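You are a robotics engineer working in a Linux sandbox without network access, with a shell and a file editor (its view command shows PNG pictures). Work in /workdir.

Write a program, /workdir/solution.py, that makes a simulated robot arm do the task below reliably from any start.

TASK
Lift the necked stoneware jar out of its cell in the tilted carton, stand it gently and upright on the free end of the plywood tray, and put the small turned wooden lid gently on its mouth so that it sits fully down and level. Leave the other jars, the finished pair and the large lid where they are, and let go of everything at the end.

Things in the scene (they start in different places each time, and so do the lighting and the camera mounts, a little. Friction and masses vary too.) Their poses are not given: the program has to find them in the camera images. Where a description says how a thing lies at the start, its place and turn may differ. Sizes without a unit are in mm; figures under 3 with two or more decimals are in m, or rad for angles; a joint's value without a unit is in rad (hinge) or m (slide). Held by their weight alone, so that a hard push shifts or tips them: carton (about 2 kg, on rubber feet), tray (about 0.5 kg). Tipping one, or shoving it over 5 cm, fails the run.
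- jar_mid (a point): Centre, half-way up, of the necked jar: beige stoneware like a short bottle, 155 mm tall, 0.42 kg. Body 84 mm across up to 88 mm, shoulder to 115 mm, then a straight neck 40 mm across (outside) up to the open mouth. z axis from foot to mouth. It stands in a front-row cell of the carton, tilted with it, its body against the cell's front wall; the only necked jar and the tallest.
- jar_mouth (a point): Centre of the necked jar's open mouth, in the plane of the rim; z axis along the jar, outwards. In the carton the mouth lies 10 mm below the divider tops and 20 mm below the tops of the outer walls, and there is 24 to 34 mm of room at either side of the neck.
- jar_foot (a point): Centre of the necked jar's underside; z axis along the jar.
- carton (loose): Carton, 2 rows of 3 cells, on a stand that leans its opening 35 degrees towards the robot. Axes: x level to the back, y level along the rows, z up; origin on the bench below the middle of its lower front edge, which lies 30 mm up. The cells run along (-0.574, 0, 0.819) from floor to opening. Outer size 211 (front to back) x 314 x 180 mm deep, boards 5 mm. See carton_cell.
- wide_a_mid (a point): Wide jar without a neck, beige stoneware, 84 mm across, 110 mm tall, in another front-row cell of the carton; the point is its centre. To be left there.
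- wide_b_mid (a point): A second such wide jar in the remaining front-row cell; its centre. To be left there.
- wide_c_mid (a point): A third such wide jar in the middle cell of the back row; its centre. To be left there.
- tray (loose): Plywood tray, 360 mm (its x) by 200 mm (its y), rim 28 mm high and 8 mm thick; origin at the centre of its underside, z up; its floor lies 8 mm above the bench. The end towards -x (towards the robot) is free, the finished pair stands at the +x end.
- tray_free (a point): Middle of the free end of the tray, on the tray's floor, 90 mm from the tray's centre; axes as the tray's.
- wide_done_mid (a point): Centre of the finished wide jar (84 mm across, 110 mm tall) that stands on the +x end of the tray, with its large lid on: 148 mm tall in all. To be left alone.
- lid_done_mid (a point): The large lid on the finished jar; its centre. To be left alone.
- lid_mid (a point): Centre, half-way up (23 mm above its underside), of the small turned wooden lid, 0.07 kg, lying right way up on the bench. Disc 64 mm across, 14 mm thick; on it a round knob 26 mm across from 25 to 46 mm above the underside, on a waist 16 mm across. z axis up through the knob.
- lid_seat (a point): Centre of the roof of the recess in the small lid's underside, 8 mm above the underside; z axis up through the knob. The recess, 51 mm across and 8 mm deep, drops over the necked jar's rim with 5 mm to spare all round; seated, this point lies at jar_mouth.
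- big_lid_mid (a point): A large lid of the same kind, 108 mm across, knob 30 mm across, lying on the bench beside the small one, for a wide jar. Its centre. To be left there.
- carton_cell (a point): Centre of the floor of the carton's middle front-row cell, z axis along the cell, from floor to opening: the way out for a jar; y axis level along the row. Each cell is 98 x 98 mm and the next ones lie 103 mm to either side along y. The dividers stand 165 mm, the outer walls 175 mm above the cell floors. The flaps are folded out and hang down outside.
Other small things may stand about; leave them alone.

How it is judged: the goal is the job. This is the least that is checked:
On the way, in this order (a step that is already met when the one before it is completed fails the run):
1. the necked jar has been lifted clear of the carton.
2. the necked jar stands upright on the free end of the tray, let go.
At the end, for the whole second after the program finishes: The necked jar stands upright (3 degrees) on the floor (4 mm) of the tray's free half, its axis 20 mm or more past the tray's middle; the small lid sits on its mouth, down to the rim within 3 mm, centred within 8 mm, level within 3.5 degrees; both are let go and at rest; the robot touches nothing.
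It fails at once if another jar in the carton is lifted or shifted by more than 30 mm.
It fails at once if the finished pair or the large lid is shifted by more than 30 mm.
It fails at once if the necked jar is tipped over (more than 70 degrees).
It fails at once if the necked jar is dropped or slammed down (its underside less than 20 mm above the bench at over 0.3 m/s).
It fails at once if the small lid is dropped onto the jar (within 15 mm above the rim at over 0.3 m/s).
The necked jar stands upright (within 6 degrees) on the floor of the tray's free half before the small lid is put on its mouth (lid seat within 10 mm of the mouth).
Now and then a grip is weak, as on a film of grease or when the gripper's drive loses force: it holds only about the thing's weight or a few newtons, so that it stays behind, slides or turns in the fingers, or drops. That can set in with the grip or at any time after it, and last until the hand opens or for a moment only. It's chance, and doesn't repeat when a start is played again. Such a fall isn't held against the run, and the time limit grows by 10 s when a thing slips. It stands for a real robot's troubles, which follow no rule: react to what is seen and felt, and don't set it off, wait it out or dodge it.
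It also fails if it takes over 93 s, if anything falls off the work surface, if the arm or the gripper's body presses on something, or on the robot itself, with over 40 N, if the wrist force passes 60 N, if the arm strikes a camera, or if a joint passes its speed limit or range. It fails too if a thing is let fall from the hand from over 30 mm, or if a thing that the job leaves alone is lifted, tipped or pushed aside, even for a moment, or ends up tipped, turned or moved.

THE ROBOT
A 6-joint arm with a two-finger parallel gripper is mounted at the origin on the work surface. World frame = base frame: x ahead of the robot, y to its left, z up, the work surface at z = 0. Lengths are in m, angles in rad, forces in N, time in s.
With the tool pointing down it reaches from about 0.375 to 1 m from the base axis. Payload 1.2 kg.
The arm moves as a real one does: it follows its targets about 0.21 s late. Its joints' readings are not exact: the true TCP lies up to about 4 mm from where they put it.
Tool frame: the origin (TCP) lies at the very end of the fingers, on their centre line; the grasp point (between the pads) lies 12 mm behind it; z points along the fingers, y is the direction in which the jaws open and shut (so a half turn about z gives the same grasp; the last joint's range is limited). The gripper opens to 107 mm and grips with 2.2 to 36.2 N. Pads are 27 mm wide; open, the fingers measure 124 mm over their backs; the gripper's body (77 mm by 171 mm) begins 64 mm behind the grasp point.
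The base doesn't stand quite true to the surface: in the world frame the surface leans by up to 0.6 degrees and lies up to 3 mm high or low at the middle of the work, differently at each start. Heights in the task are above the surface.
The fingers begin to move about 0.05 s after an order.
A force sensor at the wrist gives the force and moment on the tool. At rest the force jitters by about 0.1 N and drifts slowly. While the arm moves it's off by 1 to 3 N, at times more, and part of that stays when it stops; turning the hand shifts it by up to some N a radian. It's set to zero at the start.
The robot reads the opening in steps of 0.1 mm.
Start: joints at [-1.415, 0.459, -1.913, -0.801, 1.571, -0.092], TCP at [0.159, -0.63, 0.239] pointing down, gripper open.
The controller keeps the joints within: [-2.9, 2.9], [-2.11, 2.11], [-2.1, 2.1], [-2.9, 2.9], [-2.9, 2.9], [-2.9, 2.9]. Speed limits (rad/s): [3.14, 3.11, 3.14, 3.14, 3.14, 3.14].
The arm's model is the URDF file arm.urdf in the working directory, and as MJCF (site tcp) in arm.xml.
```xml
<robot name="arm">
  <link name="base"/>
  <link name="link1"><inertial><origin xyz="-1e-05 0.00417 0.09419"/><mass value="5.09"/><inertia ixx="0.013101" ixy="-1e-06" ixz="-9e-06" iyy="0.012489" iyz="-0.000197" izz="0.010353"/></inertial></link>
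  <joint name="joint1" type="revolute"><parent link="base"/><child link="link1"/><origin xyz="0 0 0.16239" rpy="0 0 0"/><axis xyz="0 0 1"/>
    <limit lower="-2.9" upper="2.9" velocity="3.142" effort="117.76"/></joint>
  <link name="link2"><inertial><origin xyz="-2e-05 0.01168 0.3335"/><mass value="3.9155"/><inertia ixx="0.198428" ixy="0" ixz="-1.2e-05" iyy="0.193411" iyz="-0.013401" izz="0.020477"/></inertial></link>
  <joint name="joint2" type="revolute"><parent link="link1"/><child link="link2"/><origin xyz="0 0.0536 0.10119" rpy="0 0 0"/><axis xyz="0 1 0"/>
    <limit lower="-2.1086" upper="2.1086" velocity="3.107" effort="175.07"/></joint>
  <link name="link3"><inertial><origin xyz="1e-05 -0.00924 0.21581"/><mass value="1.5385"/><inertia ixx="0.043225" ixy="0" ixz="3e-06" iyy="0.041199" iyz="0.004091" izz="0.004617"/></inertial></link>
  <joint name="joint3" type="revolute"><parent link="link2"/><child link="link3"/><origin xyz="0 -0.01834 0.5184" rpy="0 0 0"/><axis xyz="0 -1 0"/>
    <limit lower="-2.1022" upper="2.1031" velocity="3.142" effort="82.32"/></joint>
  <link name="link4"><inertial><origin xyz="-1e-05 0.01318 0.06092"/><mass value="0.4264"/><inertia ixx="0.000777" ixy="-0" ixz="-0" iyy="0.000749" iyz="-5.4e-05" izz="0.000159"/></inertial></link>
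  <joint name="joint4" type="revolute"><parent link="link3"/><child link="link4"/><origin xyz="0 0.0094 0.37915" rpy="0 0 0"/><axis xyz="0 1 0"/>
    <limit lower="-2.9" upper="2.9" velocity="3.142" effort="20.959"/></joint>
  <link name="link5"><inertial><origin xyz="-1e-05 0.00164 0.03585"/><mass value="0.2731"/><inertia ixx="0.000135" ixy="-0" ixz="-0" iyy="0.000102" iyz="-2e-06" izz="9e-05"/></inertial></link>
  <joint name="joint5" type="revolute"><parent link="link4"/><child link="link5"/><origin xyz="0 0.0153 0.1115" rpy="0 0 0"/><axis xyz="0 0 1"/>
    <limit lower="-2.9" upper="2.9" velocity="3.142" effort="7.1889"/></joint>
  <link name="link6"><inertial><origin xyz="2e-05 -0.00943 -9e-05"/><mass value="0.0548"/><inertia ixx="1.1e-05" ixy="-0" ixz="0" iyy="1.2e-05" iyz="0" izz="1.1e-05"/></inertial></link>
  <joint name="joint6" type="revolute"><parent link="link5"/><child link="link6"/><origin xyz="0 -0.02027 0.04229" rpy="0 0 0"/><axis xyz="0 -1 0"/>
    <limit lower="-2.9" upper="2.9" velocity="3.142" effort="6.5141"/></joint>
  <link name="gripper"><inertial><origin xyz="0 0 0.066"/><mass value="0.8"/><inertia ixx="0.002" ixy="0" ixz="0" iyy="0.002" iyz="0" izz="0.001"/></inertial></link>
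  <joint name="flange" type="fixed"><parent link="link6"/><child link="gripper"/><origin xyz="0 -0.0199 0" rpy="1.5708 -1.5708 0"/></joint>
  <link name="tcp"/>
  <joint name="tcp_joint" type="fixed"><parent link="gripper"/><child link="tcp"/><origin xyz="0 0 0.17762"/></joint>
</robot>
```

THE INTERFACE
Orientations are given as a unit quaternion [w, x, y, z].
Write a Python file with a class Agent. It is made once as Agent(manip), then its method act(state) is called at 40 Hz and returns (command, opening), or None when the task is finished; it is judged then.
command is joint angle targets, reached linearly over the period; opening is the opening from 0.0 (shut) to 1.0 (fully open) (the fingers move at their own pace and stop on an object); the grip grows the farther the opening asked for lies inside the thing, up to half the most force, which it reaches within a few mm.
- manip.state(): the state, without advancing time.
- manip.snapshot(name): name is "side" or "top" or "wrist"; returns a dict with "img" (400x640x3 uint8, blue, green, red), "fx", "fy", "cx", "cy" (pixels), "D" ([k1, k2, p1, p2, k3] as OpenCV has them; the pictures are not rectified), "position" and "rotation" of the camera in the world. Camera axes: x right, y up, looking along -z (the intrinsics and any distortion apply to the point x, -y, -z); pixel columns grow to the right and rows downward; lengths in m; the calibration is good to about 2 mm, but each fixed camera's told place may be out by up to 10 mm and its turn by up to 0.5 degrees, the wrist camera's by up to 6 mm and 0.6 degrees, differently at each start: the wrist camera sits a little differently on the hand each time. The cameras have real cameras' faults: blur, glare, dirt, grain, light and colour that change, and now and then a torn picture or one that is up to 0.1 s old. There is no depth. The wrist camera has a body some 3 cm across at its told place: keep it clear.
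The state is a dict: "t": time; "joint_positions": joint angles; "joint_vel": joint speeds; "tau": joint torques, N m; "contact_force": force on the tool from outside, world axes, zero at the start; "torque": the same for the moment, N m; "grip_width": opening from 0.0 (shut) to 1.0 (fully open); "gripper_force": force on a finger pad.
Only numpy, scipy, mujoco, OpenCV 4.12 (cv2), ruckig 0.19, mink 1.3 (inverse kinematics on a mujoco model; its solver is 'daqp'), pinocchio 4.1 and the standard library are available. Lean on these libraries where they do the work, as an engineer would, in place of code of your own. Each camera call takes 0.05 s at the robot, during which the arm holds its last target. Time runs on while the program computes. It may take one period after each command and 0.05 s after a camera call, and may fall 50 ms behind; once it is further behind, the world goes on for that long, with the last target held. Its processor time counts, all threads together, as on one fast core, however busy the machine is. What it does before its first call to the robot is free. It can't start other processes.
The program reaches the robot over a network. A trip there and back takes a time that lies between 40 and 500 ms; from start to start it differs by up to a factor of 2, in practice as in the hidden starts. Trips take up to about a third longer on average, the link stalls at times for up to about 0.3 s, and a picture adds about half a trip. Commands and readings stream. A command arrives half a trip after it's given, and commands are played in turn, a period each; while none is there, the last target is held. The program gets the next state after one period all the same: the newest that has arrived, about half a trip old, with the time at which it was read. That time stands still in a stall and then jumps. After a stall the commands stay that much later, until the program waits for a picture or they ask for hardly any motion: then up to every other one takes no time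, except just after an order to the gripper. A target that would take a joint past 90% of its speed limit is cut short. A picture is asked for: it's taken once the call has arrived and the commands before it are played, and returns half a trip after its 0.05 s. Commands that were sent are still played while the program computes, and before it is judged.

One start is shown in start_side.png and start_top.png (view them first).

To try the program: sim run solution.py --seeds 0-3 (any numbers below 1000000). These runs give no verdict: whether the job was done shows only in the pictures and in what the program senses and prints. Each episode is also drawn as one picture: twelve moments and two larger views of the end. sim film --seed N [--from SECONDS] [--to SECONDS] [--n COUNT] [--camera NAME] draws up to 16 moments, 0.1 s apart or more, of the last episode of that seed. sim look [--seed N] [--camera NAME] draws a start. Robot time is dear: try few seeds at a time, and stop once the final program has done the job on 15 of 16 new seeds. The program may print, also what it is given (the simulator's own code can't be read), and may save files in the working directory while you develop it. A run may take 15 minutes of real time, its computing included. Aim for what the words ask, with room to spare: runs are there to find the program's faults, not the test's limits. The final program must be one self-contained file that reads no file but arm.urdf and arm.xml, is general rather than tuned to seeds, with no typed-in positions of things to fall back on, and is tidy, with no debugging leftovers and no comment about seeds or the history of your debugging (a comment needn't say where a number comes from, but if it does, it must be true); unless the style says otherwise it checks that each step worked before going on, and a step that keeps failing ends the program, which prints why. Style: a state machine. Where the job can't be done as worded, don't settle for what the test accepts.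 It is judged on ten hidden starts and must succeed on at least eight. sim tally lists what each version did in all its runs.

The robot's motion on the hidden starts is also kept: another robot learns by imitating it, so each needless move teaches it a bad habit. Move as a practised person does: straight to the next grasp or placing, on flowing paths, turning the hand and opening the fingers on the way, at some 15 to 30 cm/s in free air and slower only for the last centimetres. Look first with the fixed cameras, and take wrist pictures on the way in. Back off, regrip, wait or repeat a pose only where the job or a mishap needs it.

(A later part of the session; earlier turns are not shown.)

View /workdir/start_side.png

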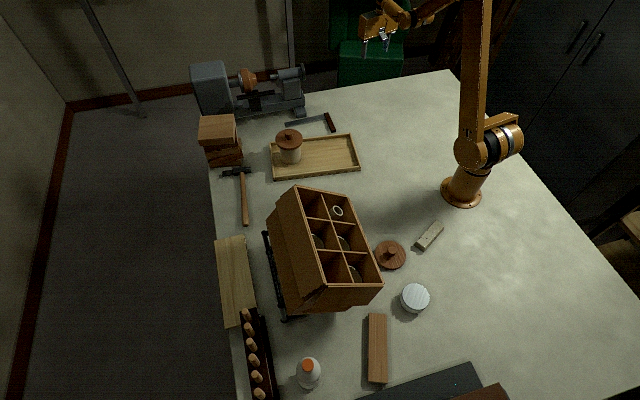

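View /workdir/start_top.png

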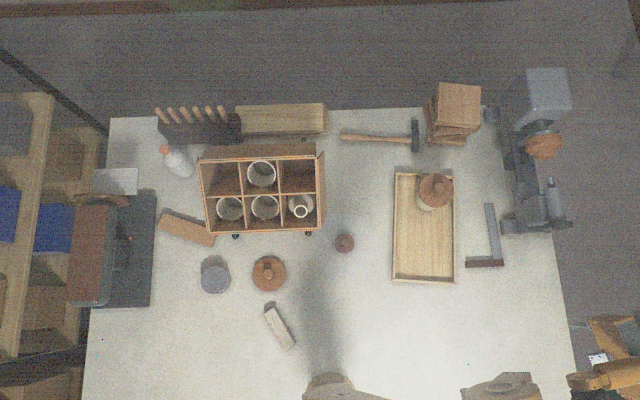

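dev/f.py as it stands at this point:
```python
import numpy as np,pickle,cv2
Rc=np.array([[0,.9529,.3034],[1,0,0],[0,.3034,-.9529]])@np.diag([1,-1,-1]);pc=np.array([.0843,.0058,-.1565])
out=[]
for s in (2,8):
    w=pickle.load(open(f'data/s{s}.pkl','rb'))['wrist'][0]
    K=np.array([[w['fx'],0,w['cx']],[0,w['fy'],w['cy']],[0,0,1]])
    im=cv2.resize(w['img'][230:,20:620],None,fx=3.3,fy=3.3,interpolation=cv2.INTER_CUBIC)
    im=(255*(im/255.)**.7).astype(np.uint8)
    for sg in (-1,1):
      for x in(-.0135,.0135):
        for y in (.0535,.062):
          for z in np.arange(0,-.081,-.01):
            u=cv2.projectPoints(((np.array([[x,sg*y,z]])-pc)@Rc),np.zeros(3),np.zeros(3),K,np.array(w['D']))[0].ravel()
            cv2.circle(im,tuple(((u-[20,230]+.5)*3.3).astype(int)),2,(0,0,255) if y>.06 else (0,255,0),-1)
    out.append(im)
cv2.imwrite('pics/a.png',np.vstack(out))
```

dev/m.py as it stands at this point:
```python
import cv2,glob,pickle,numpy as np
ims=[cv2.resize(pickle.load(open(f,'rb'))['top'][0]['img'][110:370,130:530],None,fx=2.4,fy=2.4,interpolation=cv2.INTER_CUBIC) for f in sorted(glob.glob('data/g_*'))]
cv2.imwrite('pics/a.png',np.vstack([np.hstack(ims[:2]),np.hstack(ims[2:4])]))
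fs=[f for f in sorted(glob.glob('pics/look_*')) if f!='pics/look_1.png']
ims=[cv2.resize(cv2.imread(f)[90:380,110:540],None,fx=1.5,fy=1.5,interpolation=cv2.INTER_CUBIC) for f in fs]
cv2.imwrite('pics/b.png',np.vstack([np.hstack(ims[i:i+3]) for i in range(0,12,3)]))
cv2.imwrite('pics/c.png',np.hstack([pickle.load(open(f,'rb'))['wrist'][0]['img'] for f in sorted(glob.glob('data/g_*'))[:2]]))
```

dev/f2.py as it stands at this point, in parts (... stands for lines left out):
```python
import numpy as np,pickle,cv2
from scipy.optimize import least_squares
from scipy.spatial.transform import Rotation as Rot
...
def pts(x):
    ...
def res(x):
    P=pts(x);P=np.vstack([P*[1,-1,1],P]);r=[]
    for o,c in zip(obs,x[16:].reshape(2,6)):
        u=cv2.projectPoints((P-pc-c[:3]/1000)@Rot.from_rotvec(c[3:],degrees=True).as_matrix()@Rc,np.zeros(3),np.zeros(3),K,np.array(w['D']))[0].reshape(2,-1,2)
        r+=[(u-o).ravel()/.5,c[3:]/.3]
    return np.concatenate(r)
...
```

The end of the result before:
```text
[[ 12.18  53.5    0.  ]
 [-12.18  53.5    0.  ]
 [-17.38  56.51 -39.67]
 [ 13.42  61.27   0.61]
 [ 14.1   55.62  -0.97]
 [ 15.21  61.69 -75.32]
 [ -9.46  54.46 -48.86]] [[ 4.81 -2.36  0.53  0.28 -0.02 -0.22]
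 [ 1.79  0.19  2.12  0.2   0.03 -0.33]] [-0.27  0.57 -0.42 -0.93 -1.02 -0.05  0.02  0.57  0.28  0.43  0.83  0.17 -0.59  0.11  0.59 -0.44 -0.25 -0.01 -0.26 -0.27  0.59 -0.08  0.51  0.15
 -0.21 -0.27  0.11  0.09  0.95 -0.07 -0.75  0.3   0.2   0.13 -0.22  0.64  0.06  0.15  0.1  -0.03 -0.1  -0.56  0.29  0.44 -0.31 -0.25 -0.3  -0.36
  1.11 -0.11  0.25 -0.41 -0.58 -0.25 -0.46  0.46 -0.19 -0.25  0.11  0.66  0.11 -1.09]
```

```bash
cd /workdir; sed -i 's/    return np.concatenate(r)/    return np.concatenate(r+[(x[[2,5,8,11,14]]-[53.5,62,56,62,56.5])*10])/' dev/f2.py; python3 dev/f2.py
cat > dev/p1.py <<'E'
"""Take the necked jar out of the tilted carton, stand it on the tray and put the small lid on it.

The top camera finds the things, the wrist camera (calibrated against the fingers) measures
them from close by, and the wrist force sensor ends each set-down. Agent is the state machine.
"""
import os
from collections import deque

import cv2
import mink
import mujoco
import numpy as np
import ruckig
from scipy.spatial.transform import Rotation

cv2.setNumThreads(1)

PERIOD = 0.025
UP = np.array([0.0, 0.0, 1.0])

# Gripper
STROKE = 0.107
# Outline of the open finger at +y as the wrist camera sees it, in the tool frame:
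# (from, to, number of samples), running clockwise round the finger in the picture.
FINGER_OUTLINE = [
    ((-0.0130, 0.0535, -0.0420), (-0.0122, 0.0535, -0.0020), 14),
    ((-0.0105, 0.0535, 0.0), (0.0105, 0.0535, 0.0), 12),
    ((0.0130, 0.0572, 0.0012), (0.0130, 0.0610, 0.0012), 5),
    ((0.0130, 0.0620, -0.0020), (0.0148, 0.0620, -0.0700), 22),
    ((0.0150, 0.0660, -0.0750), (0.0150, 0.0800, -0.0750), 8),
]

# Carton. Its frame here: x up the slope to the back row, y along the rows, z along the cells,
# origin at the middle of the lower front edge.
CARTON_TILT = np.radians(35)
CARTON_LIFT = 0.030
CARTON_SIZE = np.array([0.211, 0.314, 0.180])
BOARD = 0.005
CELL_PITCH = 0.103
DIVIDER_TOP = 0.170

# Jars, lids, tray
JAR_HEIGHT, JAR_RADIUS, NECK_RADIUS, JAR_WEIGHT = 0.155, 0.042, 0.020, 4.1
WIDE_JAR_HEIGHT = 0.110
LID_RADIUS, LID_THICKNESS, LID_RECESS = 0.032, 0.014, 0.008
KNOB_RADIUS, KNOB_TOP = 0.013, 0.046
BIG_LID_RADIUS = 0.054
TRAY_SIZE = np.array([0.360, 0.200])
TRAY_RIM, TRAY_FLOOR, TRAY_FREE = 0.028, 0.008, 0.090


# ---------------------------------------------------------------- geometry

def turn(heading, tilt=0.0, spin=0.0):
    """Frame turned by `heading`, its z axis leant back by `tilt`, then spun about that axis."""
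    return Rotation.from_euler("ZYZ", [heading, -tilt, spin]).as_matrix()


def bearing(point):
    return float(np.arctan2(point[1], point[0]))


def segments(lines):
    """Points and tangents along straight lines given as (from, to, count)."""
    points = [np.linspace(a, b, n) for a, b, n in lines]
    tangents = [np.tile((p[-1] - p[0]) / np.linalg.norm(p[-1] - p[0]), (len(p), 1)) for p in points]
    return np.vstack(points), np.vstack(tangents)


def circle(radius, height=0.0, count=48):
    """Points and tangents of a circle about the z axis, anticlockwise from above."""
    angle = np.arange(count) * 2 * np.pi / count
    c, s = np.cos(angle), np.sin(angle)
    return np.c_[radius * c, radius * s, np.full(count, height)], np.c_[-s, c, np.zeros(count)]


def grid(xs, ys, z=0.0):
    x, y = np.meshgrid(xs, ys, indexing="ij")
    return np.dstack([x, y, np.full(x.shape, z)])


def carton_frame(pose):
    """Origin and axes of the carton for pose = (x, y, bench height, heading)."""
    return pose[:3] + CARTON_LIFT * UP, turn(pose[3], CARTON_TILT)


def carton_lines(count):
    """Centre lines of the top edges of the carton's walls and dividers."""
    front, back, side, top = BOARD / 2, CARTON_SIZE[0] - BOARD / 2, (CARTON_SIZE[1] - BOARD) / 2, CARTON_SIZE[2]
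    middle, end = (front + back) / 2, 0.012
    rows = [((x, end - side, z), (x, side - end, z), 3 * count)
            for x, z in ((front, top), (middle, DIVIDER_TOP), (back, top))]
    columns = [((front + end, sign * y, z), (back - end, sign * y, z), 2 * count)
               for y, z in ((side, top), (CELL_PITCH / 2, DIVIDER_TOP)) for sign in (-1, 1)]
    return segments(rows + columns)


# ---------------------------------------------------------------- pictures

def blur(image, sigma):
    return cv2.GaussianBlur(image, (0, 0), sigma)


def sample(image, uv):
    """Image values at the pixel positions uv[..., 2]."""
    table = np.ascontiguousarray(uv, np.float32).reshape(-1, uv.shape[-2], 2)
    return cv2.remap(image, table, None, cv2.INTER_LINEAR, borderMode=cv2.BORDER_REPLICATE).reshape(uv.shape[:-1])


class View:
    """A picture and the camera that took it."""

    def __init__(self, shot):
        self.image = shot["img"].astype(np.float32)
        self.focal = np.array([shot["fx"], shot["fy"]])
        self.centre = np.array([shot["cx"], shot["cy"]])
        self.radial = np.asarray(shot["D"])[:2]
        self.position = np.array(shot["position"], float)
        self.axes = Rotation.from_quat(shot["rotation"], scalar_first=True).as_matrix() * [1, -1, -1]

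    def project(self, points):
        local = (points - self.position) @ self.axes
        xy = local[..., :2] / np.maximum(local[..., 2:], 0.01)
        if self.radial.any():
            r2 = np.minimum(xy[..., :1] ** 2 + xy[..., 1:] ** 2, 2.0)
            xy = xy * (1 + r2 * (self.radial[0] + r2 * self.radial[1]))
        return xy * self.focal + self.centre

    def outline(self, points, tangents):
        """Pixels of a curve and its normals, which point out of a curve running anticlockwise."""
        uv = self.project(points)
        along = self.project(points + 1e-4 * tangents) - uv
        along /= np.linalg.norm(along, axis=-1, keepdims=True) + 1e-12
        return uv, along[..., ::-1] * [-1, 1]

    def shows(self, uv, margin=3):
        return ((uv > margin) & (uv < np.array(self.image.shape[1::-1]) - 1 - margin)).all(axis=-1)

    def pixels(self, length, point):
        """Size in the picture of a length at that point."""
        return length * self.focal[0] / max((point - self.position) @ self.axes[:, 2], 0.05)

    def brightness(self, bgr, sigma=0.7):
        """Logarithm of a mix of the colours, so that contrasts do not depend on the exposure."""
        return np.log(blur(cv2.transform(self.image, np.float32([bgr])), sigma) + 12)

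    def warmth(self, sigma=0.8):
        """Red against blue: near 0 on the bench and the stoneware, high on wood and cardboard."""
        return self.brightness((0, 0, 1), sigma) - self.brightness((1, 0, 0), sigma)


def step_edge(image, half=1.5):
    """Response to the image falling along the normal."""
    return lambda uv, normal: sample(image, uv - half * normal) - sample(image, uv + half * normal)


def bright_line(image, half):
    """Response to a line that is brighter than the image `half` pixels to either side."""
    def response(uv, normal):
        middle = sample(image, uv)
        left, right = middle - sample(image, uv - half * normal), middle - sample(image, uv + half * normal)
        return 0.5 * np.minimum(left, right) + 0.25 * (left + right)
    return response


def best_shift(view, response, points, tangents, shifts, cap):
    """Which of the shifts lays the curve best on the picture, and its score from -1 to 1."""
    shifts = shifts.reshape(-1, 3)
    normal = view.outline(points + shifts.mean(axis=0), tangents)[1]
    uv = view.project(points + shifts[:, None])
    score = (np.clip(response(uv, normal) / cap, -1, 1) * view.shows(uv)).mean(axis=1)
    return shifts[score.argmax()], float(score.max())


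def fit_curve(view, response, curve, start, prior, spread, reaches, floor):
    """Fit the parameters of curve(x) -> (points, tangents) to the picture.

    Each round looks for the strongest response along the normals, within that round's reach in
    pixels, and makes a robust least-squares step; `prior` and `spread` hold what the picture does
    not fix. Returns the parameters and the share of the visible curve that lies on a response.
    """
    x, spread = np.array(start, float), np.asarray(spread, float)
    support = 0.0
    for reach in reaches:
        uv, normal = view.outline(*curve(x))
        offsets = np.arange(-reach - 0.5, reach + 0.6, 0.5)
        profile = response(uv + offsets[:, None, None] * normal, normal)
        peak = profile[1:-1].argmax(axis=0) + 1
        before, top, after = (profile[peak + k, np.arange(len(uv))] for k in (-1, 0, 1))
        miss = offsets[peak] + np.clip(0.25 * (after - before) / (np.abs(2 * top - before - after) + 1e-6), -0.5, 0.5)
        visible = view.shows(uv)
        found = visible & (top > floor) & (top >= np.maximum(before, after))
        slope = np.stack([((view.project(curve(x + 0.01 * d)[0]) - uv) * normal).sum(axis=1) / 0.01
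                          for d in np.diag(spread)], axis=1)
        step = np.zeros(len(x))
        for scale in np.geomspace(reach, 0.7, 5):
            weight = found / (1 + ((miss - slope @ step) / scale) ** 2)
            step = np.linalg.solve(slope.T * weight @ slope + np.eye(len(x)),
                                   slope.T @ (weight * miss) + (prior - x) / spread)
        x += step * spread
        support = (found & (np.abs(miss - slope @ step) < 1.5)).sum() / max(visible.sum(), 0.3 * len(uv))
    return x, float(support)


# ---------------------------------------------------------------- finding things

def calibrate_mount(view):
    """Place and axes of the wrist camera on the hand, from the outline of the open fingers.

    The view's pose is the told one, in the tool frame. Returns None if the fingers are not found.
    """
    half, along = segments(FINGER_OUTLINE)
    mirror = np.array([1, -1, 1])
    points, tangents = np.vstack([half, half * mirror]), np.vstack([along, -along * mirror])
    edge = step_edge(view.brightness((0, 0.6, 0.4)))

    def curve(x):
        twist = Rotation.from_rotvec(x[3:]).as_matrix()
        return (points - view.position - x[:3]) @ twist + view.position, tangents

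    steps = np.arange(-0.008, 0.0081, 0.001)
    shifts = np.array([grid(steps, steps, z) for z in steps[::2]])
    shift, _ = best_shift(view, edge, points[::2], tangents[::2], shifts, 0.15)
    x, support = fit_curve(view, edge, curve, np.r_[-shift, 0, 0, 0], np.zeros(6),
                           [0.004] * 3 + [0.006] * 3, (5, 3, 2), 0.04)
    if support < 0.6:
        return None
    return view.position + x[:3], Rotation.from_rotvec(x[3:]).as_matrix() @ view.axes


MAP_STEP = 0.004
MAP_X, MAP_Y = np.arange(0.15, 0.95, MAP_STEP), np.arange(-0.65, 0.65, MAP_STEP)


def bench_map(view, image, height):
    """The image redrawn as a plan of the level plane at that height, and the plan's points."""
    points = grid(MAP_X, MAP_Y, height)
    return sample(image, view.project(points)), points


def fit_carton(view, pose, spread, reaches):
    """Refine the carton's pose on the light top edges of its boards."""
    points, tangents = carton_lines(8)
    half = view.pixels(BOARD, carton_frame(pose)[0] + 0.19 * UP) * 0.6 + 1.5

    def curve(x):
        origin, axes = carton_frame(x)
        return origin + points @ axes.T, tangents @ axes.T

    line = bright_line(view.brightness((0, 0.4, 0.6), 0.35 * half), half)
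    return fit_curve(view, line, curve, pose, pose, spread, reaches, 0.04)


def find_carton(view):
    """The carton's pose from a fixed camera, or None."""
    warmth = view.warmth()
    plan, places = bench_map(view, warmth, 0.24)
    wooden = (plan > np.percentile(plan, 30) + 0.15).astype(np.float32)
    likely = cv2.blur(wooden, (60, 36))[::3, ::3]
    places = places[::3, ::3][likely >= min(0.45, likely.max())] * [1, 1, 0]
    light = view.brightness((0, 0.4, 0.6))
    ridges = np.minimum(cv2.morphologyEx(light, cv2.MORPH_TOPHAT, np.ones((7, 7), np.uint8)), 0.3)
    ridges = blur(ridges, 2.0) - blur(ridges, 7.0)
    points = carton_lines(3)[0]
    guesses = []
    for heading in np.radians(np.arange(-36, 37, 4)):
        origin, axes = carton_frame(np.array([0, 0, 0, heading]))
        score = sample(ridges, view.project(places[:, None] + origin + points @ axes.T)).mean(axis=1)
        guesses.append((score.max(), np.r_[places[score.argmax()], heading]))
    guesses.sort(key=lambda guess: -guess[0])
    fits = [fit_carton(view, pose, [0.02, 0.02, 0.001, 0.1], (5, 3, 2)) for _, pose in guesses[:2]]
    pose, support = max(fits, key=lambda fit: fit[1])
    return pose if support > 0.5 else None


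def find_necked_jar(view, carton):
    """The jar's mouth in the carton's frame, from a fixed camera, or None."""
    origin, axes = carton_frame(carton)
    line = bright_line(view.brightness((0.5, 0.5, 0), 0.5), 2.0)
    points, tangents = circle(NECK_RADIUS - 0.002, count=24)
    cells = []
    for y in (-CELL_PITCH, 0.0, CELL_PITCH):
        places = grid(BOARD + JAR_RADIUS + np.arange(-0.006, 0.0061, 0.001),
                      y + np.arange(-0.009, 0.0091, 0.001), BOARD + JAR_HEIGHT)
        cells.append(best_shift(view, line, points @ axes.T, tangents @ axes.T, origin + places @ axes.T, 0.3))
    cells.sort(key=lambda cell: -cell[1])
    if cells[0][1] < cells[1][1] + 0.15:
        return None
    return (cells[0][0] - origin) @ axes


def under_carton(view, carton, uv):
    """Which of the pixels the carton covers."""
    origin, axes = carton_frame(carton)
    corners = np.array([grid([-0.008, CARTON_SIZE[0] + 0.008], [-0.17, 0.17], z) for z in (0, CARTON_SIZE[2])])
    hull = cv2.convexHull(view.project(origin + corners.reshape(-1, 3) @ axes.T).round().astype(np.int32))
    return sample(cv2.fillConvexPoly(np.zeros(view.image.shape[:2], np.float32), hull, 1.0), uv) > 0.5


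def find_tray(view, carton):
    """The tray's centre on the bench and its heading, from a fixed camera, or None."""
    warmth = view.warmth()
    plan, places = bench_map(view, warmth, TRAY_RIM)
    plan = np.clip(plan - np.percentile(plan, 30), 0, 0.25) * ~under_carton(view, carton, view.project(places))
    plan, places = blur(plan, 1.0)[::2, ::2], places[::2, ::2]
    steps = np.arange(-30, 31) * 2 * MAP_STEP
    guesses = []
    for heading in np.radians(np.arange(-40, 41, 4)):
        outside = (np.abs((grid(steps, steps) @ turn(heading))[..., :2]) - TRAY_SIZE / 2).max(axis=-1)
        inner, outer = (outside < 0) & (outside > -0.03), (outside > 0) & (outside < 0.02)
        score = cv2.filter2D(plan, -1, inner / inner.sum() - outer / outer.sum(), borderType=cv2.BORDER_CONSTANT)
        guesses.append((score.max(), np.r_[places.reshape(-1, 3)[score.argmax()], heading]))
    guess = max(guesses, key=lambda g: g[0])[1]
    corners = np.array([[1, 1, 0], [-1, 1, 0], [-1, -1, 0], [1, -1, 0]]) * np.r_[TRAY_SIZE / 2, 0]
    points, tangents = segments([(corners[k - 1], corners[k], 25) for k in range(4)])

    def curve(x):
        return x[:3] + points @ turn(x[3]).T, tangents @ turn(x[3]).T

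    pose, support = fit_curve(view, step_edge(warmth, 2.0), curve, guess, guess, [0.02, 0.02, 0.001, 0.1], (5, 3), 0.05)
    return (pose[:3] * [1, 1, 0], pose[3]) if support > 0.5 else None


def find_lid(view, carton):
    """The centre of the small lid's underside on the bench, roughly, or None.

    The lid is the wooden disc of its size with bench all round it; the carton may hide a part.
    """
    plan, places = bench_map(view, view.warmth(), LID_THICKNESS)
    uv = view.project(places)
    seen = (view.shows(uv) & ~under_carton(view, carton, uv)).astype(np.float32)
    wooden = np.clip((plan - np.percentile(plan[seen > 0], 30) - 0.06) / 0.2, 0, 1).astype(np.float32) * seen
    steps = np.arange(-12, 13) * MAP_STEP
    radius = np.linalg.norm(grid(steps, steps), axis=-1)

    def mean_over(region):
        kernel = region / region.sum()
        share = cv2.filter2D(seen, -1, kernel, borderType=cv2.BORDER_CONSTANT)
        return cv2.filter2D(wooden, -1, kernel, borderType=cv2.BORDER_CONSTANT) / np.maximum(share, 0.15), share

    disc, share = mean_over(radius < LID_RADIUS - 0.002)
    around, _ = mean_over((radius > LID_RADIUS + 0.003) & (radius < LID_RADIUS + 0.016))
    score = disc - 1.5 * around + 0.1 * share
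    if score.max() < 0.6:
        return None
    return places.reshape(-1, 3)[score.argmax()] * [1, 1, 0]
E
cat > dev/t1.py <<'E'
import sys,pickle,time;sys.path.insert(0,'dev')
from p1 import *
import p1
np.set_printoptions(precision=3,suppress=True,linewidth=200)
L={}
def prof(fr,ev,arg):
    if ev=='return' and fr.f_code.co_name.startswith(('find','calib')): L[fr.f_code.co_name]=dict(fr.f_locals)
Rc=np.array([[0,.9529,.3034],[1,0,0],[0,.3034,-.9529]])@np.diag([1,-1,-1]);pc=np.array([.0843,.0058,-.1565])
out=[];X=[]
for s in range(16):
    D=pickle.load(open(f'data/s{s}.pkl','rb'));v=View(D['top'][0]);w=View(D['wrist'][0]);w.position=pc;w.axes=Rc
    sys.setprofile(prof);T=[time.process_time()]
    calibrate_mount(w);T.append(time.process_time())
    c=find_carton(v);T.append(time.process_time());j=find_necked_jar(v,c);T.append(time.process_time());t=find_tray(v,c);T.append(time.process_time());l=find_lid(v,c);T.append(time.process_time())
    sys.setprofile(None);X.append(L['calibrate_mount']['x']*1000)
    print(s,'cal',X[-1].round(1),'%.2f'%L['calibrate_mount']['support'],'|',c,'%.2f'%L['find_carton']['support'],j,np.array([x[1] for x in L['find_necked_jar']['cells']]),t[0][:2],'%.2f %.2f'%(t[1],L['find_tray']['support']),l[:2],'%.2f'%L['find_lid']['score'].max(),((l-c[:3])@turn(c[3]))[:2])
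    im=cv2.resize(D['top'][0]['img'],None,fx=1.5,fy=1.5);o,A=carton_frame(c)
    for P in (o+carton_lines(4)[0]@A.T,o+(circle(.02,0,8)[0]+j)@A.T,l+circle(.032,.014,12)[0],t[0]+grid([-.18,0,.18],[-.1,.1],.028).reshape(-1,3)@turn(t[1]).T):
        for u in v.project(P): cv2.circle(im,tuple(((u+.5)*1.5).astype(int)),1,(255,0,0),-1)
    out.append(im[160:500,250:730])
print(np.diff(T),np.mean(X,0),np.std(X,0))
cv2.imwrite('pics/a.png',np.vstack([np.hstack(out[i:i+4]) for i in range(0,16,4)]))
E
OMP_NUM_THREADS=1 python3 dev/t1.py
```

View /workdir/pics/a.png

```text
[[ 12.18  53.5    0.  ]
 [-12.18  53.5    0.  ]
 [-11.88  53.53 -45.72]
 [ 12.54  62.     2.46]
 [ 13.61  56.     0.06]
 [ 14.86  62.   -74.93]
 [-13.03  56.48 -44.95]] [[ 4.83 -2.43  0.52  0.26 -0.02 -0.24]
 [ 1.78  0.18  2.11  0.19  0.04 -0.32]] [-0.3   0.56 -0.47 -0.92 -1.68  0.15  0.1   0.51  0.32  0.4   1.01  0.21 -0.11  0.03  0.54 -0.42 -0.31 -0.01 -1.47 -0.12  0.73 -0.11  0.58  0.13
 -0.   -0.31  0.93 -0.06  0.87 -0.08 -0.79  0.26  0.22  0.1  -0.2  -1.09 -0.1   0.4   0.17  0.1  -0.06 -0.36  0.36  1.61 -0.13 -0.29 -0.33 -0.39
  1.09 -1.79  0.03 -0.15 -0.56 -0.12 -0.46  0.69 -0.25  0.92  0.18  0.63  0.12 -1.08  0.27 -0.03 -0.01 -0.04 -0.18]
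0 cal [ 3.5 -3.6  3.1 -4.8 -0.1  5.4] 0.89 | [0.591 0.238 0.001 0.225] 0.89 [0.047 0.002 0.16 ] [0.981 0.111 0.006] [ 0.536 -0.285] 0.09 0.96 [ 0.47  -0.002] 1.08 [-0.172 -0.207]
1 cal [ 2.7  2.   2.  -3.9  0.9  1.1] 0.84 | [ 0.621  0.214  0.001 -0.131] 0.82 [0.047 0.106 0.16 ] [0.997 0.184 0.114] [ 0.481 -0.298] 0.08 0.94 [0.414 0.198] 1.08 [-0.203 -0.043]
2 cal [ 5.  -1.7  0.7  7.1 -1.6 -2.7] 0.92 | [ 0.608  0.18   0.001 -0.092] 0.79 [0.047 0.105 0.16 ] [1.    0.118 0.037] [ 0.5   -0.269] -0.05 0.95 [ 0.494 -0.038] 1.08 [-0.094 -0.228]
3 cal [-0.1 -1.9  3.3 -2.8  1.4  2. ] 0.81 | [0.583 0.197 0.001 0.152] 0.97 [ 0.047 -0.     0.16 ] [1.    0.134 0.043] [ 0.591 -0.239] 0.12 0.97 [ 0.498 -0.062] 1.06 [-0.124 -0.244]
4 cal [-0.8 -1.5 -4.3 -2.   2.6  5.8] 0.83 | [0.586 0.222 0.001 0.101] 0.95 [ 0.046 -0.099  0.16 ] [1.   0.17 0.09] [ 0.581 -0.267] 0.11 0.86 [ 0.474 -0.002] 1.07 [-0.134 -0.211]
5 cal [-3.5 -3.  -2.2  1.7 -0.4 -3.4] 0.82 | [0.607 0.23  0.001 0.166] 0.83 [0.048 0.102 0.16 ] [1.    0.205 0.118] [ 0.472 -0.235] -0.01 0.95 [0.438 0.006] 1.08 [-0.204 -0.193]
6 cal [ 0.4 -3.3  5.3 -1.7  1.1  3.9] 0.89 | [ 0.628  0.223  0.    -0.107] 0.74 [0.047 0.104 0.16 ] [0.882 0.28  0.214] [ 0.571 -0.309] 0.12 0.94 [0.438 0.242] 1.08 [-0.191 -0.001]
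7 cal [-0.   0.7  2.   1.4  3.9  6.6] 0.92 | [0.561 0.191 0.001 0.038] 0.89 [0.047 0.105 0.16 ] [1.    0.107 0.052] [ 0.492 -0.235] 0.15 0.98 [ 0.438 -0.002] 1.07 [-0.131 -0.188]
8 cal [ 1.7  0.9  2.4  6.5  0.8 -4.1] 0.89 | [0.619 0.195 0.001 0.156] 0.88 [ 0.046 -0.     0.16 ] [1.   0.09 0.04] [ 0.533 -0.266] -0.15 0.85 [ 0.43  -0.086] 1.07 [-0.23  -0.249]
9 cal [ 1.1 -3.4  3.2  3.9 -6.6  1.4] 0.91 | [0.594 0.166 0.001 0.025] 0.93 [ 0.047 -0.101  0.16 ] [0.947 0.272 0.264] [ 0.594 -0.266] -0.13 0.85 [0.494 0.114] 1.06 [-0.101 -0.049]
10 cal [ 4.2  1.9 -1.7 -3.5 -1.   2.4] 0.84 | [ 0.61   0.151  0.001 -0.075] 0.88 [ 0.046 -0.001  0.16 ] [0.996 0.149 0.062] [ 0.558 -0.281] 0.14 0.89 [ 0.466 -0.018] 1.09 [-0.131 -0.18 ]
11 cal [ 5.2 -2.  -0.8  9.2  0.3  0.3] 0.84 | [ 0.613  0.18   0.001 -0.164] 0.82 [ 0.047 -0.103  0.16 ] [0.945 0.114 0.097] [ 0.507 -0.218] 0.02 0.92 [0.542 0.514] 0.69 [-0.125  0.318]
12 cal [-1.6 -1.5  4.6 -2.5  0.3 -2.1] 0.87 | [ 0.636  0.17   0.001 -0.169] 0.95 [ 0.047 -0.     0.16 ] [1.    0.125 0.108] [ 0.531 -0.229] -0.08 0.99 [0.466 0.126] 1.07 [-0.16  -0.072]
13 cal [ 1.3 -3.5  4.2  7.4 -6.   0.7] 0.87 | [0.61  0.163 0.001 0.014] 0.82 [0.046 0.004 0.16 ] [0.992 0.28  0.249] [ 0.52  -0.246] 0.13 0.98 [0.446 0.026] 0.99 [-0.166 -0.134]
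14 cal [ 3.3 -2.9  2.5 -0.7 -2.9  0.9] 0.91 | [ 0.608  0.095  0.001 -0.081] 0.87 [0.047 0.104 0.16 ] [1.    0.204 0.131] [ 0.526 -0.255] 0.13 0.98 [0.446 0.046] 1.06 [-0.158 -0.062]
15 cal [-1.3  3.   4.1 -4.4  6.  -2.5] 0.84 | [0.646 0.194 0.001 0.047] 0.82 [ 0.046 -0.1    0.16 ] [1.    0.253 0.223] [ 0.565 -0.2  ] -0.09 0.97 [0.482 0.134] 1.08 [-0.166 -0.052]
[0.026 0.128 0.004 0.047 0.029] [ 1.301 -1.243  1.785  0.69  -0.074  0.972] [2.444 2.146 2.65  4.587 3.106 3.229]
```

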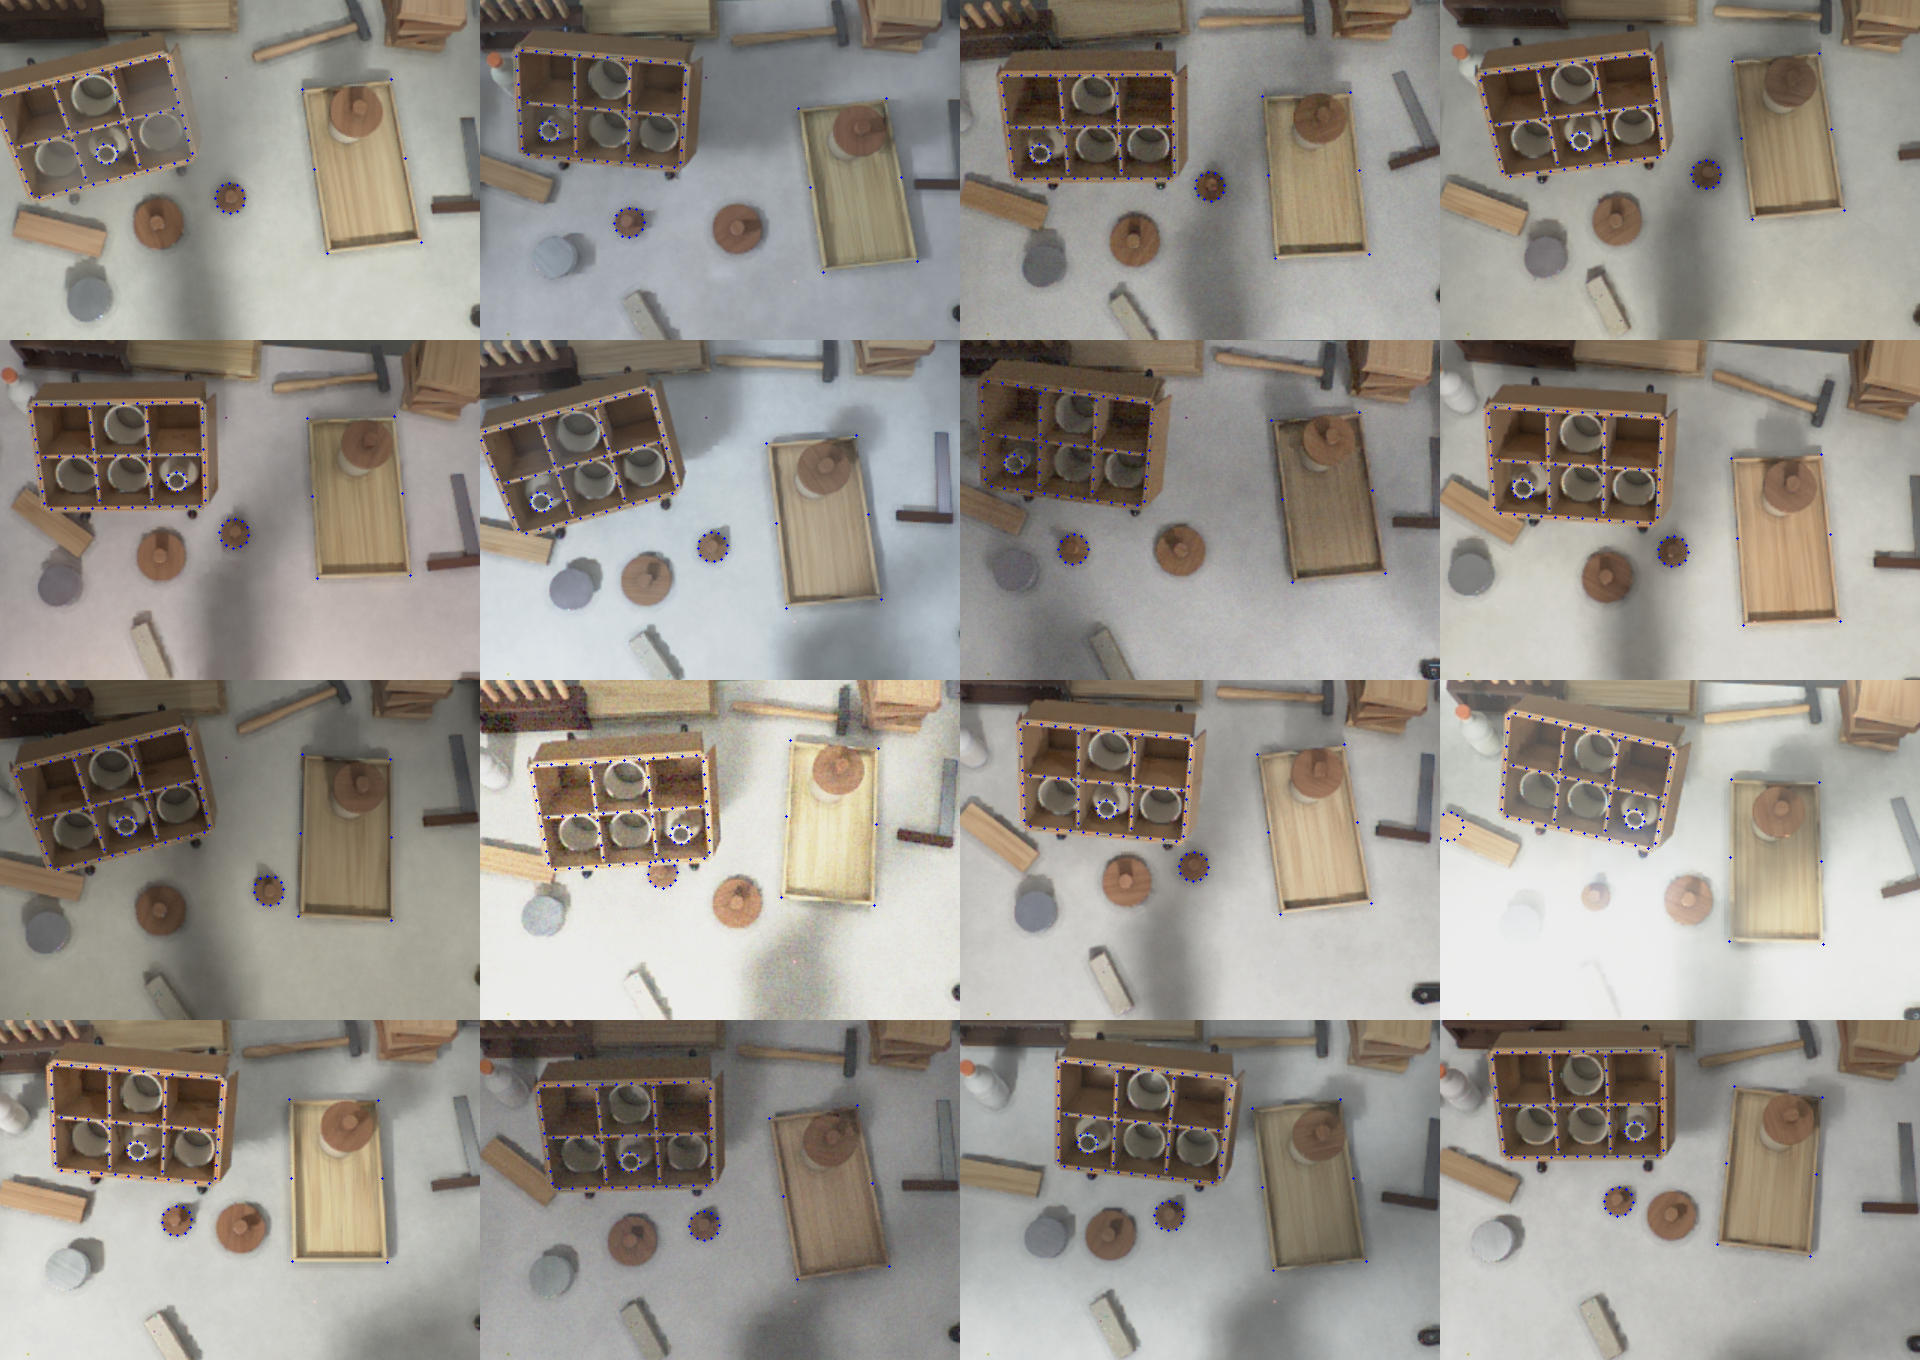

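```bash
cd /workdir; cat > dev/p3.py <<'E'


# ---------------------------------------------------------------- motion
# A hand pose is (x, y, z, heading, tilt, spin) of the TCP. With all angles zero the fingers point
# down and the camera is on the base's side; tilt leans the hand back towards the base.

def hand_axes(pose):
    return turn(*pose[3:]) * [-1, 1, -1]


def shifted(pose, offset):
    return np.r_[pose[:3] + offset, pose[3:]]


class Kinematics:
    def __init__(self):
        model = mujoco.MjModel.from_xml_path("arm.xml")
        self.model, self.data = model, mujoco.MjData(model)
        self.configuration = mink.Configuration(model)
        self.task = mink.FrameTask("tcp", "site", position_cost=1.0, orientation_cost=0.3)
        self.limits = [mink.ConfigurationLimit(model, min_distance_from_limits=0.03)]

    def forward(self, joints):
        self.data.qpos[:] = joints
        mujoco.mj_kinematics(self.model, self.data)
        return self.data.site_xpos[0].copy(), self.data.site_xmat[0].reshape(3, 3).copy()

    def inverse(self, pose, joints, rounds=2):
        self.configuration.update(joints)
        self.task.set_target(mink.SE3.from_rotation_and_translation(mink.SO3.from_matrix(hand_axes(pose)), pose[:3]))
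        for _ in range(rounds):
            step = mink.solve_ik(self.configuration, [self.task], 1.0, "daqp", damping=1e-6, limits=self.limits)
            self.configuration.integrate_inplace(step, min(1.0, 0.2 / (np.abs(step).max() + 1e-9)))
        return self.configuration.q

    def folded(self, pose):
        """Joints for the pose with the wrist folded under the forearm, as work near the base needs."""
        return self.inverse(pose, np.array([bearing(pose), 0.6, -1.7, 2.0, -np.pi / 2, -pose[5]]), 12)


class Leg:
    """A jerk-limited change of a vector from rest to rest; speed and acceleration refer to `length`."""

    def __init__(self, change, length, speed, acceleration):
        self.change, self.length = change, max(length, 1e-5)
        order = ruckig.InputParameter(1)
        order.target_position = [self.length]
        order.max_velocity, order.max_acceleration, order.max_jerk = [speed], [acceleration], [6 * acceleration]
        self.profile = ruckig.Trajectory(1)
        ruckig.Ruckig(1).calculate(order, self.profile)
        self.duration = self.profile.duration
        self.ramp = self.duration - self.length / self.profile.at_time(self.duration / 2)[1][0]

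    def at(self, time):
        return self.change * self.profile.at_time(min(max(time, 0.0), self.duration))[0][0] / self.length


def flowing_path(start, waypoints):
    """Poses, one a period, past the (pose, speed) waypoints. Each leg starts while the last brakes."""
    legs, here, end, ramp = [], start, 0.0, 0.0
    for pose, speed in waypoints:
        change = pose - here
        length = max(np.linalg.norm(change[:3]), 0.2 * np.hypot(change[3] + change[5], 1.5 * change[4]))
        leg = Leg(change, length, speed, ACCELERATION)
        begin = end - min(ramp, leg.ramp)
        legs.append((begin, leg))
        here, end, ramp = pose, begin + leg.duration, leg.ramp
    for time in np.arange(PERIOD, end + PERIOD, PERIOD):
        yield start + sum(leg.at(time - begin) for begin, leg in legs)
E
cat > dev/x1.py <<'E'
ACCELERATION=0.6
import pickle,time
class Agent:
    def __init__(s,m):
        s.m=m;s.k=Kinematics();s.g=s.run();s.log=[];s.pics=[];s.open=1.
    def act(s,st):
        s.st=st
        try: next(s.g)
        except StopIteration:
            pickle.dump((s.log,s.pics),open('/workdir/data/x_%.5f.pkl'%s.pics[0][1]['position'][0],'wb'));return None
        s.log.append((st,s.q.copy(),s.open));return s.q,s.open
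    def snap(s,n):
        x=s.m.snapshot(n);s.pics.append((n,x,s.m.state()));return x
    def go(s,w):
        for p in flowing_path(s.pose,w):
            s.pose=p;s.q=s.k.inverse(p,s.q);yield
        for i in range(30): yield
        s.snap('wrist')
    def run(s):
        s.q=q0=s.st['joint_positions']
        v=View(s.snap('top'));s.snap('wrist');c=find_carton(v);j=find_necked_jar(v,c);l=find_lid(v,c)
        o,A=carton_frame(c);s.pose=h=np.r_[o+A@(j+[0,0,.065]),c[3],CARTON_TILT,np.pi/2]
        d=s.k.folded(h)-q0;leg=Leg(d,abs(d).max(),1.0,2.)
        for t in np.arange(0,leg.duration+.8,PERIOD):
            s.q=q0+leg.at(t);s.open=.054/STROKE;yield
        s.snap('wrist')
        yield from s.go([(h-[0,0,0,0,0,np.pi/2],.25)])
        yield from s.go([(h-[0,0,0,0,0,np.pi],.25)])
        a=np.r_[l+[0,0,.027],bearing(l),.45,0];a=shifted(a,-.07*hand_axes(a)[:,2])
        yield from s.go([(np.r_[a[0]-.05,a[1],.25,a[3:]],.25),(a,.25)])
E
cat dev/p1.py dev/p3.py dev/x1.py > dev/explore.py
cat > dev/t2.py <<'E'
import sys;sys.path.insert(0,'dev')
from explore import *
np.set_printoptions(precision=3,suppress=True,linewidth=200)
k=Kinematics()
P=np.vstack([grid([-.014,.014],[-.04,.04],0).reshape(-1,3),grid([-.039,.039],[-.086,0,.086],-.076).reshape(-1,3),[[.105,0,-.14]]])
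for s in range(16):
    D=pickle.load(open(f'data/s{s}.pkl','rb'));v=View(D['top'][0]);c=find_carton(v);j=find_necked_jar(v,c);o,A=carton_frame(c);q0=D['st']['joint_positions']
    r=[]
    for sp in (1,-1):
        h=np.r_[o+A@(j+[0,0,.065]),c[3],CARTON_TILT,sp*np.pi/2];t=time.process_time();q=k.folded(h);t=time.process_time()-t
        F=[k.forward(q0+(q-q0)*u) for u in np.linspace(0,1,61)]
        W=np.array([p+P@R.T for p,R in F]);Lc=(W-o)@A-[.105,0,.09]
        T=np.array([f[0] for f in F])
        r+=[np.linalg.norm(np.maximum(abs(Lc)-CARTON_SIZE/2,0),axis=-1).min(),W[...,2].min(),np.linalg.norm(np.diff(T,axis=0),axis=1).sum()]
    print(s,q,np.array(r),k.folded(shifted(h,A[:,2]*.1)),t)
print(np.c_[T[:-1],np.linalg.norm(np.diff(T,axis=0),axis=1)*60][::4])
E
python3 dev/t2.py
```

```text
0 [ 0.325  0.475 -1.703  1.927 -1.513  1.653] [0.005 0.206 1.138 0.008 0.202 1.138] [ 0.341  0.299 -1.732  2.073 -1.504  1.666] 0.001643134000000046
1 [ 0.579  0.707 -1.315  2.202 -1.188  2.184] [0.    0.201 1.255 0.    0.195 1.255] [ 0.654  0.581 -1.329  2.342 -1.154  2.256] 0.001794054999999961
2 [ 0.527  0.629 -1.455  2.11  -1.231  2.099] [0.    0.201 1.203 0.    0.196 1.203] [ 0.6    0.494 -1.469  2.255 -1.196  2.167] 0.0014408800000000888
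3 [ 0.27   0.441 -1.762  1.902 -1.503  1.668] [0.003 0.206 1.09  0.006 0.202 1.09 ] [ 0.29   0.263 -1.785  2.059 -1.492  1.684] 0.0012500019999999168
4 [ 0.107  0.423 -1.794  1.885 -1.567  1.576] [0.02  0.207 1.029 0.021 0.203 1.029] [ 0.108  0.24  -1.817  2.044 -1.567  1.577] 0.0018398809999999877
5 [ 0.536  0.57  -1.54   2.023 -1.362  1.878] [0.    0.204 1.238 0.    0.2   1.238] [ 0.585  0.414 -1.57   2.159 -1.336  1.92 ] 0.0009265599999999097
6 [ 0.579  0.713 -1.301  2.202 -1.199  2.161] [0.    0.201 1.264 0.    0.196 1.264] [ 0.651  0.585 -1.319  2.338 -1.166  2.23 ] 0.0008957670000000473
7 [ 0.565  0.526 -1.638  2.005 -1.278  2.016] [0.    0.203 1.186 0.    0.198 1.186] [ 0.638  0.378 -1.646  2.164 -1.241  2.082] 0.0009504000000000179
8 [ 0.242  0.491 -1.676  1.936 -1.522  1.641] [0.006 0.207 1.106 0.009 0.202 1.106] [ 0.255  0.316 -1.709  2.078 -1.514  1.652] 0.000961497999999894
9 [-0.002  0.408 -1.816  1.877 -1.586  1.549] [0.02  0.208 0.982 0.022 0.204 0.982] [-0.006  0.223 -1.838  2.041 -1.589  1.545] 0.0009224889999996932
10 [ 0.259  0.485 -1.696  1.946 -1.382  1.847] [0.    0.204 1.054 0.    0.2   1.054] [ 0.309  0.321 -1.715  2.101 -1.354  1.891] 0.000946295000000319
11 [ 0.136  0.438 -1.776  1.909 -1.4    1.819] [0.012 0.205 0.982 0.014 0.201 0.982] [ 0.186  0.268 -1.788  2.075 -1.373  1.861] 0.0008996139999997155
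12 [ 0.326  0.563 -1.566  2.031 -1.295  1.986] [0.    0.203 1.088 0.    0.198 1.088] [ 0.391  0.415 -1.583  2.179 -1.262  2.044] 0.0010791260000000413
13 [ 0.253  0.478 -1.703  1.934 -1.435  1.768] [0.    0.205 1.07  0.001 0.201 1.07 ] [ 0.29   0.308 -1.727  2.084 -1.414  1.798] 0.0010270320000000943
14 [ 0.362  0.536 -1.611  2.001 -1.322  1.942] [0.    0.204 1.106 0.    0.199 1.106] [ 0.423  0.383 -1.629  2.151 -1.29   1.995] 0.0009282699999997313
15 [ 0.055  0.5   -1.659  1.943 -1.566  1.577] [0.021 0.207 1.034 0.023 0.203 1.034] [ 0.056  0.325 -1.696  2.081 -1.566  1.578] 0.0009145560000001218
[[ 0.159 -0.63   0.238  0.694]
 [ 0.168 -0.591  0.223  0.563]
 [ 0.174 -0.557  0.224  0.461]
 [ 0.181 -0.532  0.237  0.44 ]
 [ 0.195 -0.516  0.259  0.518]
 [ 0.222 -0.508  0.285  0.658]
 [ 0.262 -0.502  0.309  0.819]
 [ 0.317 -0.493  0.328  0.979]
 [ 0.382 -0.474  0.337  1.128]
 [ 0.452 -0.438  0.336  1.26 ]
 [ 0.519 -0.383  0.324  1.374]
 [ 0.573 -0.309  0.305  1.468]
 [ 0.607 -0.219  0.282  1.544]
 [ 0.617 -0.117  0.26   1.602]
 [ 0.6   -0.012  0.245  1.642]]
```

```bash
cd /workdir; cat >> dev/p3.py <<'E'


def folding_path(kinematics, joints, pose):
    """Joint targets, one a period, that fold the wrist on the way and arrive along the fingers."""
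    goal = kinematics.folded(pose)
    lead_in = kinematics.folded(shifted(pose, -0.14 * hand_axes(pose)[:, 2]))
    curve = BPoly(np.array([joints, (joints + lead_in) / 2, lead_in, goal])[:, None], [0, 1])
    knots = np.linspace(0, 1, 80)
    travel = np.linalg.norm(np.diff([kinematics.forward(q)[0] for q in curve(knots)], axis=0), axis=1)
    swing = np.abs(np.diff(curve(knots), axis=0)).max(axis=1)
    distance = np.r_[0, np.cumsum(np.hypot(travel, 0.15 * swing))]
    progress, leg = PchipInterpolator(distance, knots), Leg(distance[-1], distance[-1], 0.32, ACCELERATION)
    for time in np.arange(PERIOD, leg.duration + PERIOD, PERIOD):
        yield curve(progress(leg.at(time)))
E
sed -i 's/^from scipy.spatial/from scipy.interpolate import BPoly, PchipInterpolator\n&/' dev/p1.py
python3 - <<'E'
s=open('dev/x1.py').read()
a=s.index("        d=s.k.folded");b=s.index("        s.snap('wrist')\n        yield from")
s=s[:a]+"        for s.q in folding_path(s.k,q0,h):\n            s.open=.054/STROKE;yield\n        for i in range(30): yield\n"+s[b:]
s=s.replace("        yield from s.go([(h-[0,0,0,0,0,np.pi/2]","        yield from s.go([(h-[0,0,0,0,0,np.pi/2]")
open('dev/x1.py','w').write(s)
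s=open('dev/t2.py').read()
s=s.replace("k.forward(q0+(q-q0)*u) for u in np.linspace(0,1,61)","k.forward(u) for u in folding_path(k,q0,h)").replace("*60][::4]","*40][::8]").replace("print(s,q,np.array(r),k.folded(shifted(h,A[:,2]*.1)),t)","print(s,np.array(r),k.folded(shifted(h,A[:,2]*.14)))")
open('dev/t2.py','w').write(s)
E
cat dev/p1.py dev/p3.py dev/x1.py > dev/explore.py; python3 dev/t2.py
```

```text
0 [0.045 0.219 1.134 0.045 0.217 1.134] [ 0.349  0.233 -1.73   2.142 -1.5    1.673]
1 [0.02  0.211 1.25  0.023 0.208 1.25 ] [ 0.687  0.538 -1.32   2.408 -1.139  2.289]
2 [0.033 0.213 1.199 0.036 0.209 1.199] [ 0.633  0.446 -1.461  2.323 -1.181  2.198]
3 [0.045 0.219 1.09  0.045 0.217 1.09 ] [ 0.3    0.196 -1.779  2.131 -1.486  1.692]
4 [0.045 0.218 1.036 0.045 0.218 1.036] [ 0.109  0.171 -1.812  2.119 -1.566  1.577]
5 [0.045 0.216 1.228 0.045 0.213 1.228] [ 0.608  0.357 -1.568  2.223 -1.323  1.94 ]
6 [0.023 0.212 1.259 0.026 0.208 1.259] [ 0.683  0.541 -1.312  2.402 -1.151  2.262]
7 [0.043 0.215 1.182 0.045 0.212 1.182] [ 0.672  0.325 -1.636  2.238 -1.224  2.113]
8 [0.045 0.219 1.105 0.045 0.217 1.105] [ 0.261  0.25  -1.708  2.146 -1.511  1.657]
9 [0.045 0.219 0.994 0.045 0.219 0.994] [-0.009  0.153 -1.832  2.117 -1.59   1.543]
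10 [0.045 0.217 1.057 0.045 0.214 1.057] [ 0.334  0.261 -1.708  2.173 -1.341  1.912]
11 [0.045 0.218 0.991 0.045 0.216 0.991] [ 0.21   0.205 -1.778  2.151 -1.36   1.882]
12 [0.045 0.215 1.089 0.045 0.211 1.089] [ 0.421  0.361 -1.576  2.248 -1.246  2.072]
13 [0.045 0.218 1.072 0.045 0.216 1.072] [ 0.308  0.245 -1.722  2.155 -1.404  1.814]
14 [0.045 0.216 1.105 0.045 0.213 1.105] [ 0.452  0.327 -1.622  2.221 -1.275  2.021]
15 [0.045 0.219 1.04  0.045 0.217 1.04 ] [ 0.057  0.258 -1.696  2.147 -1.565  1.579]
[[ 0.159 -0.63   0.238  0.002]
 [ 0.161 -0.625  0.237  0.077]
 [ 0.165 -0.602  0.232  0.172]
 [ 0.17  -0.561  0.234  0.241]
 [ 0.176 -0.521  0.259  0.24 ]
 [ 0.193 -0.498  0.298  0.253]
 [ 0.226 -0.488  0.337  0.269]
 [ 0.271 -0.479  0.367  0.281]
 [ 0.323 -0.466  0.386  0.289]
 [ 0.376 -0.445  0.395  0.294]
 [ 0.427 -0.415  0.395  0.298]
 [ 0.473 -0.377  0.39   0.3  ]
 [ 0.511 -0.332  0.38   0.302]
 [ 0.541 -0.281  0.368  0.304]
 [ 0.562 -0.225  0.353  0.305]
 [ 0.574 -0.168  0.338  0.306]
 [ 0.577 -0.108  0.323  0.306]
 [ 0.573 -0.049  0.309  0.307]
 [ 0.563  0.01   0.294  0.306]
 [ 0.553  0.062  0.276  0.227]
 [ 0.554  0.087  0.253  0.112]
 [ 0.559  0.09   0.242  0.01 ]]
```

```bash
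cd /workdir; sed -i 's|(joints + lead_in) / 2, lead_in, goal|(joints + lead_in) / 2, lead_in, lead_in, goal|; s/-0.14 \* hand/-0.11 * hand/' dev/p3.py; cat dev/p1.py dev/p3.py dev/x1.py > dev/explore.py; python3 dev/t2.py | sed -n '2p;3p;7p;30,40p'; sim run dev/explore.py --seeds 4-5; ls -t data pics | head -30
```

```text
1 [0.021 0.209 1.279 0.024 0.205 1.279] [ 0.687  0.538 -1.32   2.408 -1.139  2.289]
2 [0.031 0.21  1.226 0.038 0.207 1.226] [ 0.633  0.446 -1.461  2.323 -1.181  2.198]
6 [0.023 0.21  1.287 0.029 0.206 1.287] [ 0.683  0.541 -1.312  2.402 -1.151  2.262]
 [ 0.543 -0.277  0.364  0.303]
 [ 0.561 -0.221  0.351  0.305]
 [ 0.571 -0.162  0.339  0.305]
 [ 0.571 -0.102  0.328  0.306]
 [ 0.562 -0.042  0.318  0.306]
 [ 0.548  0.017  0.309  0.306]
 [ 0.535  0.072  0.292  0.26 ]
 [ 0.549  0.089  0.259  0.144]
 [ 0.558  0.09   0.243  0.03 ]]
seed 4: ran (15.86 s, 0.14 s of it while the program computed)
  peaks (forces smoothed over 0.04 s; joint_speed as a share of its limit): {'wrist_N': 0.85, 'joint_speed': 0.48}
seed 5: ran (16.44 s, 0.07 s of it while the program computed)
  peaks (forces smoothed over 0.04 s; joint_speed as a share of its limit): {'wrist_N': 0.97, 'joint_speed': 0.53}
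seed 4 drawn, picture: /workdir/pics/film_18_4.png
seed 5 drawn, picture: /workdir/pics/film_18_5.png
2 run
pics:
film_18_5.png
film_18_4.png
a.png
b.png
c.png
look_13.png
look_12.png
look_11.png
look_10.png
look_9.png
look_8.png
look_7.png
look_6.png
look_5.png
look_4.png
look_3.png
look_2.png
look_1.png

data:
x_0.30585.pkl
x_0.30879.pkl
keys.txt
s15.pkl
s14.pkl
s13.pkl
s12.pkl
s11.pkl
s9.pkl
```

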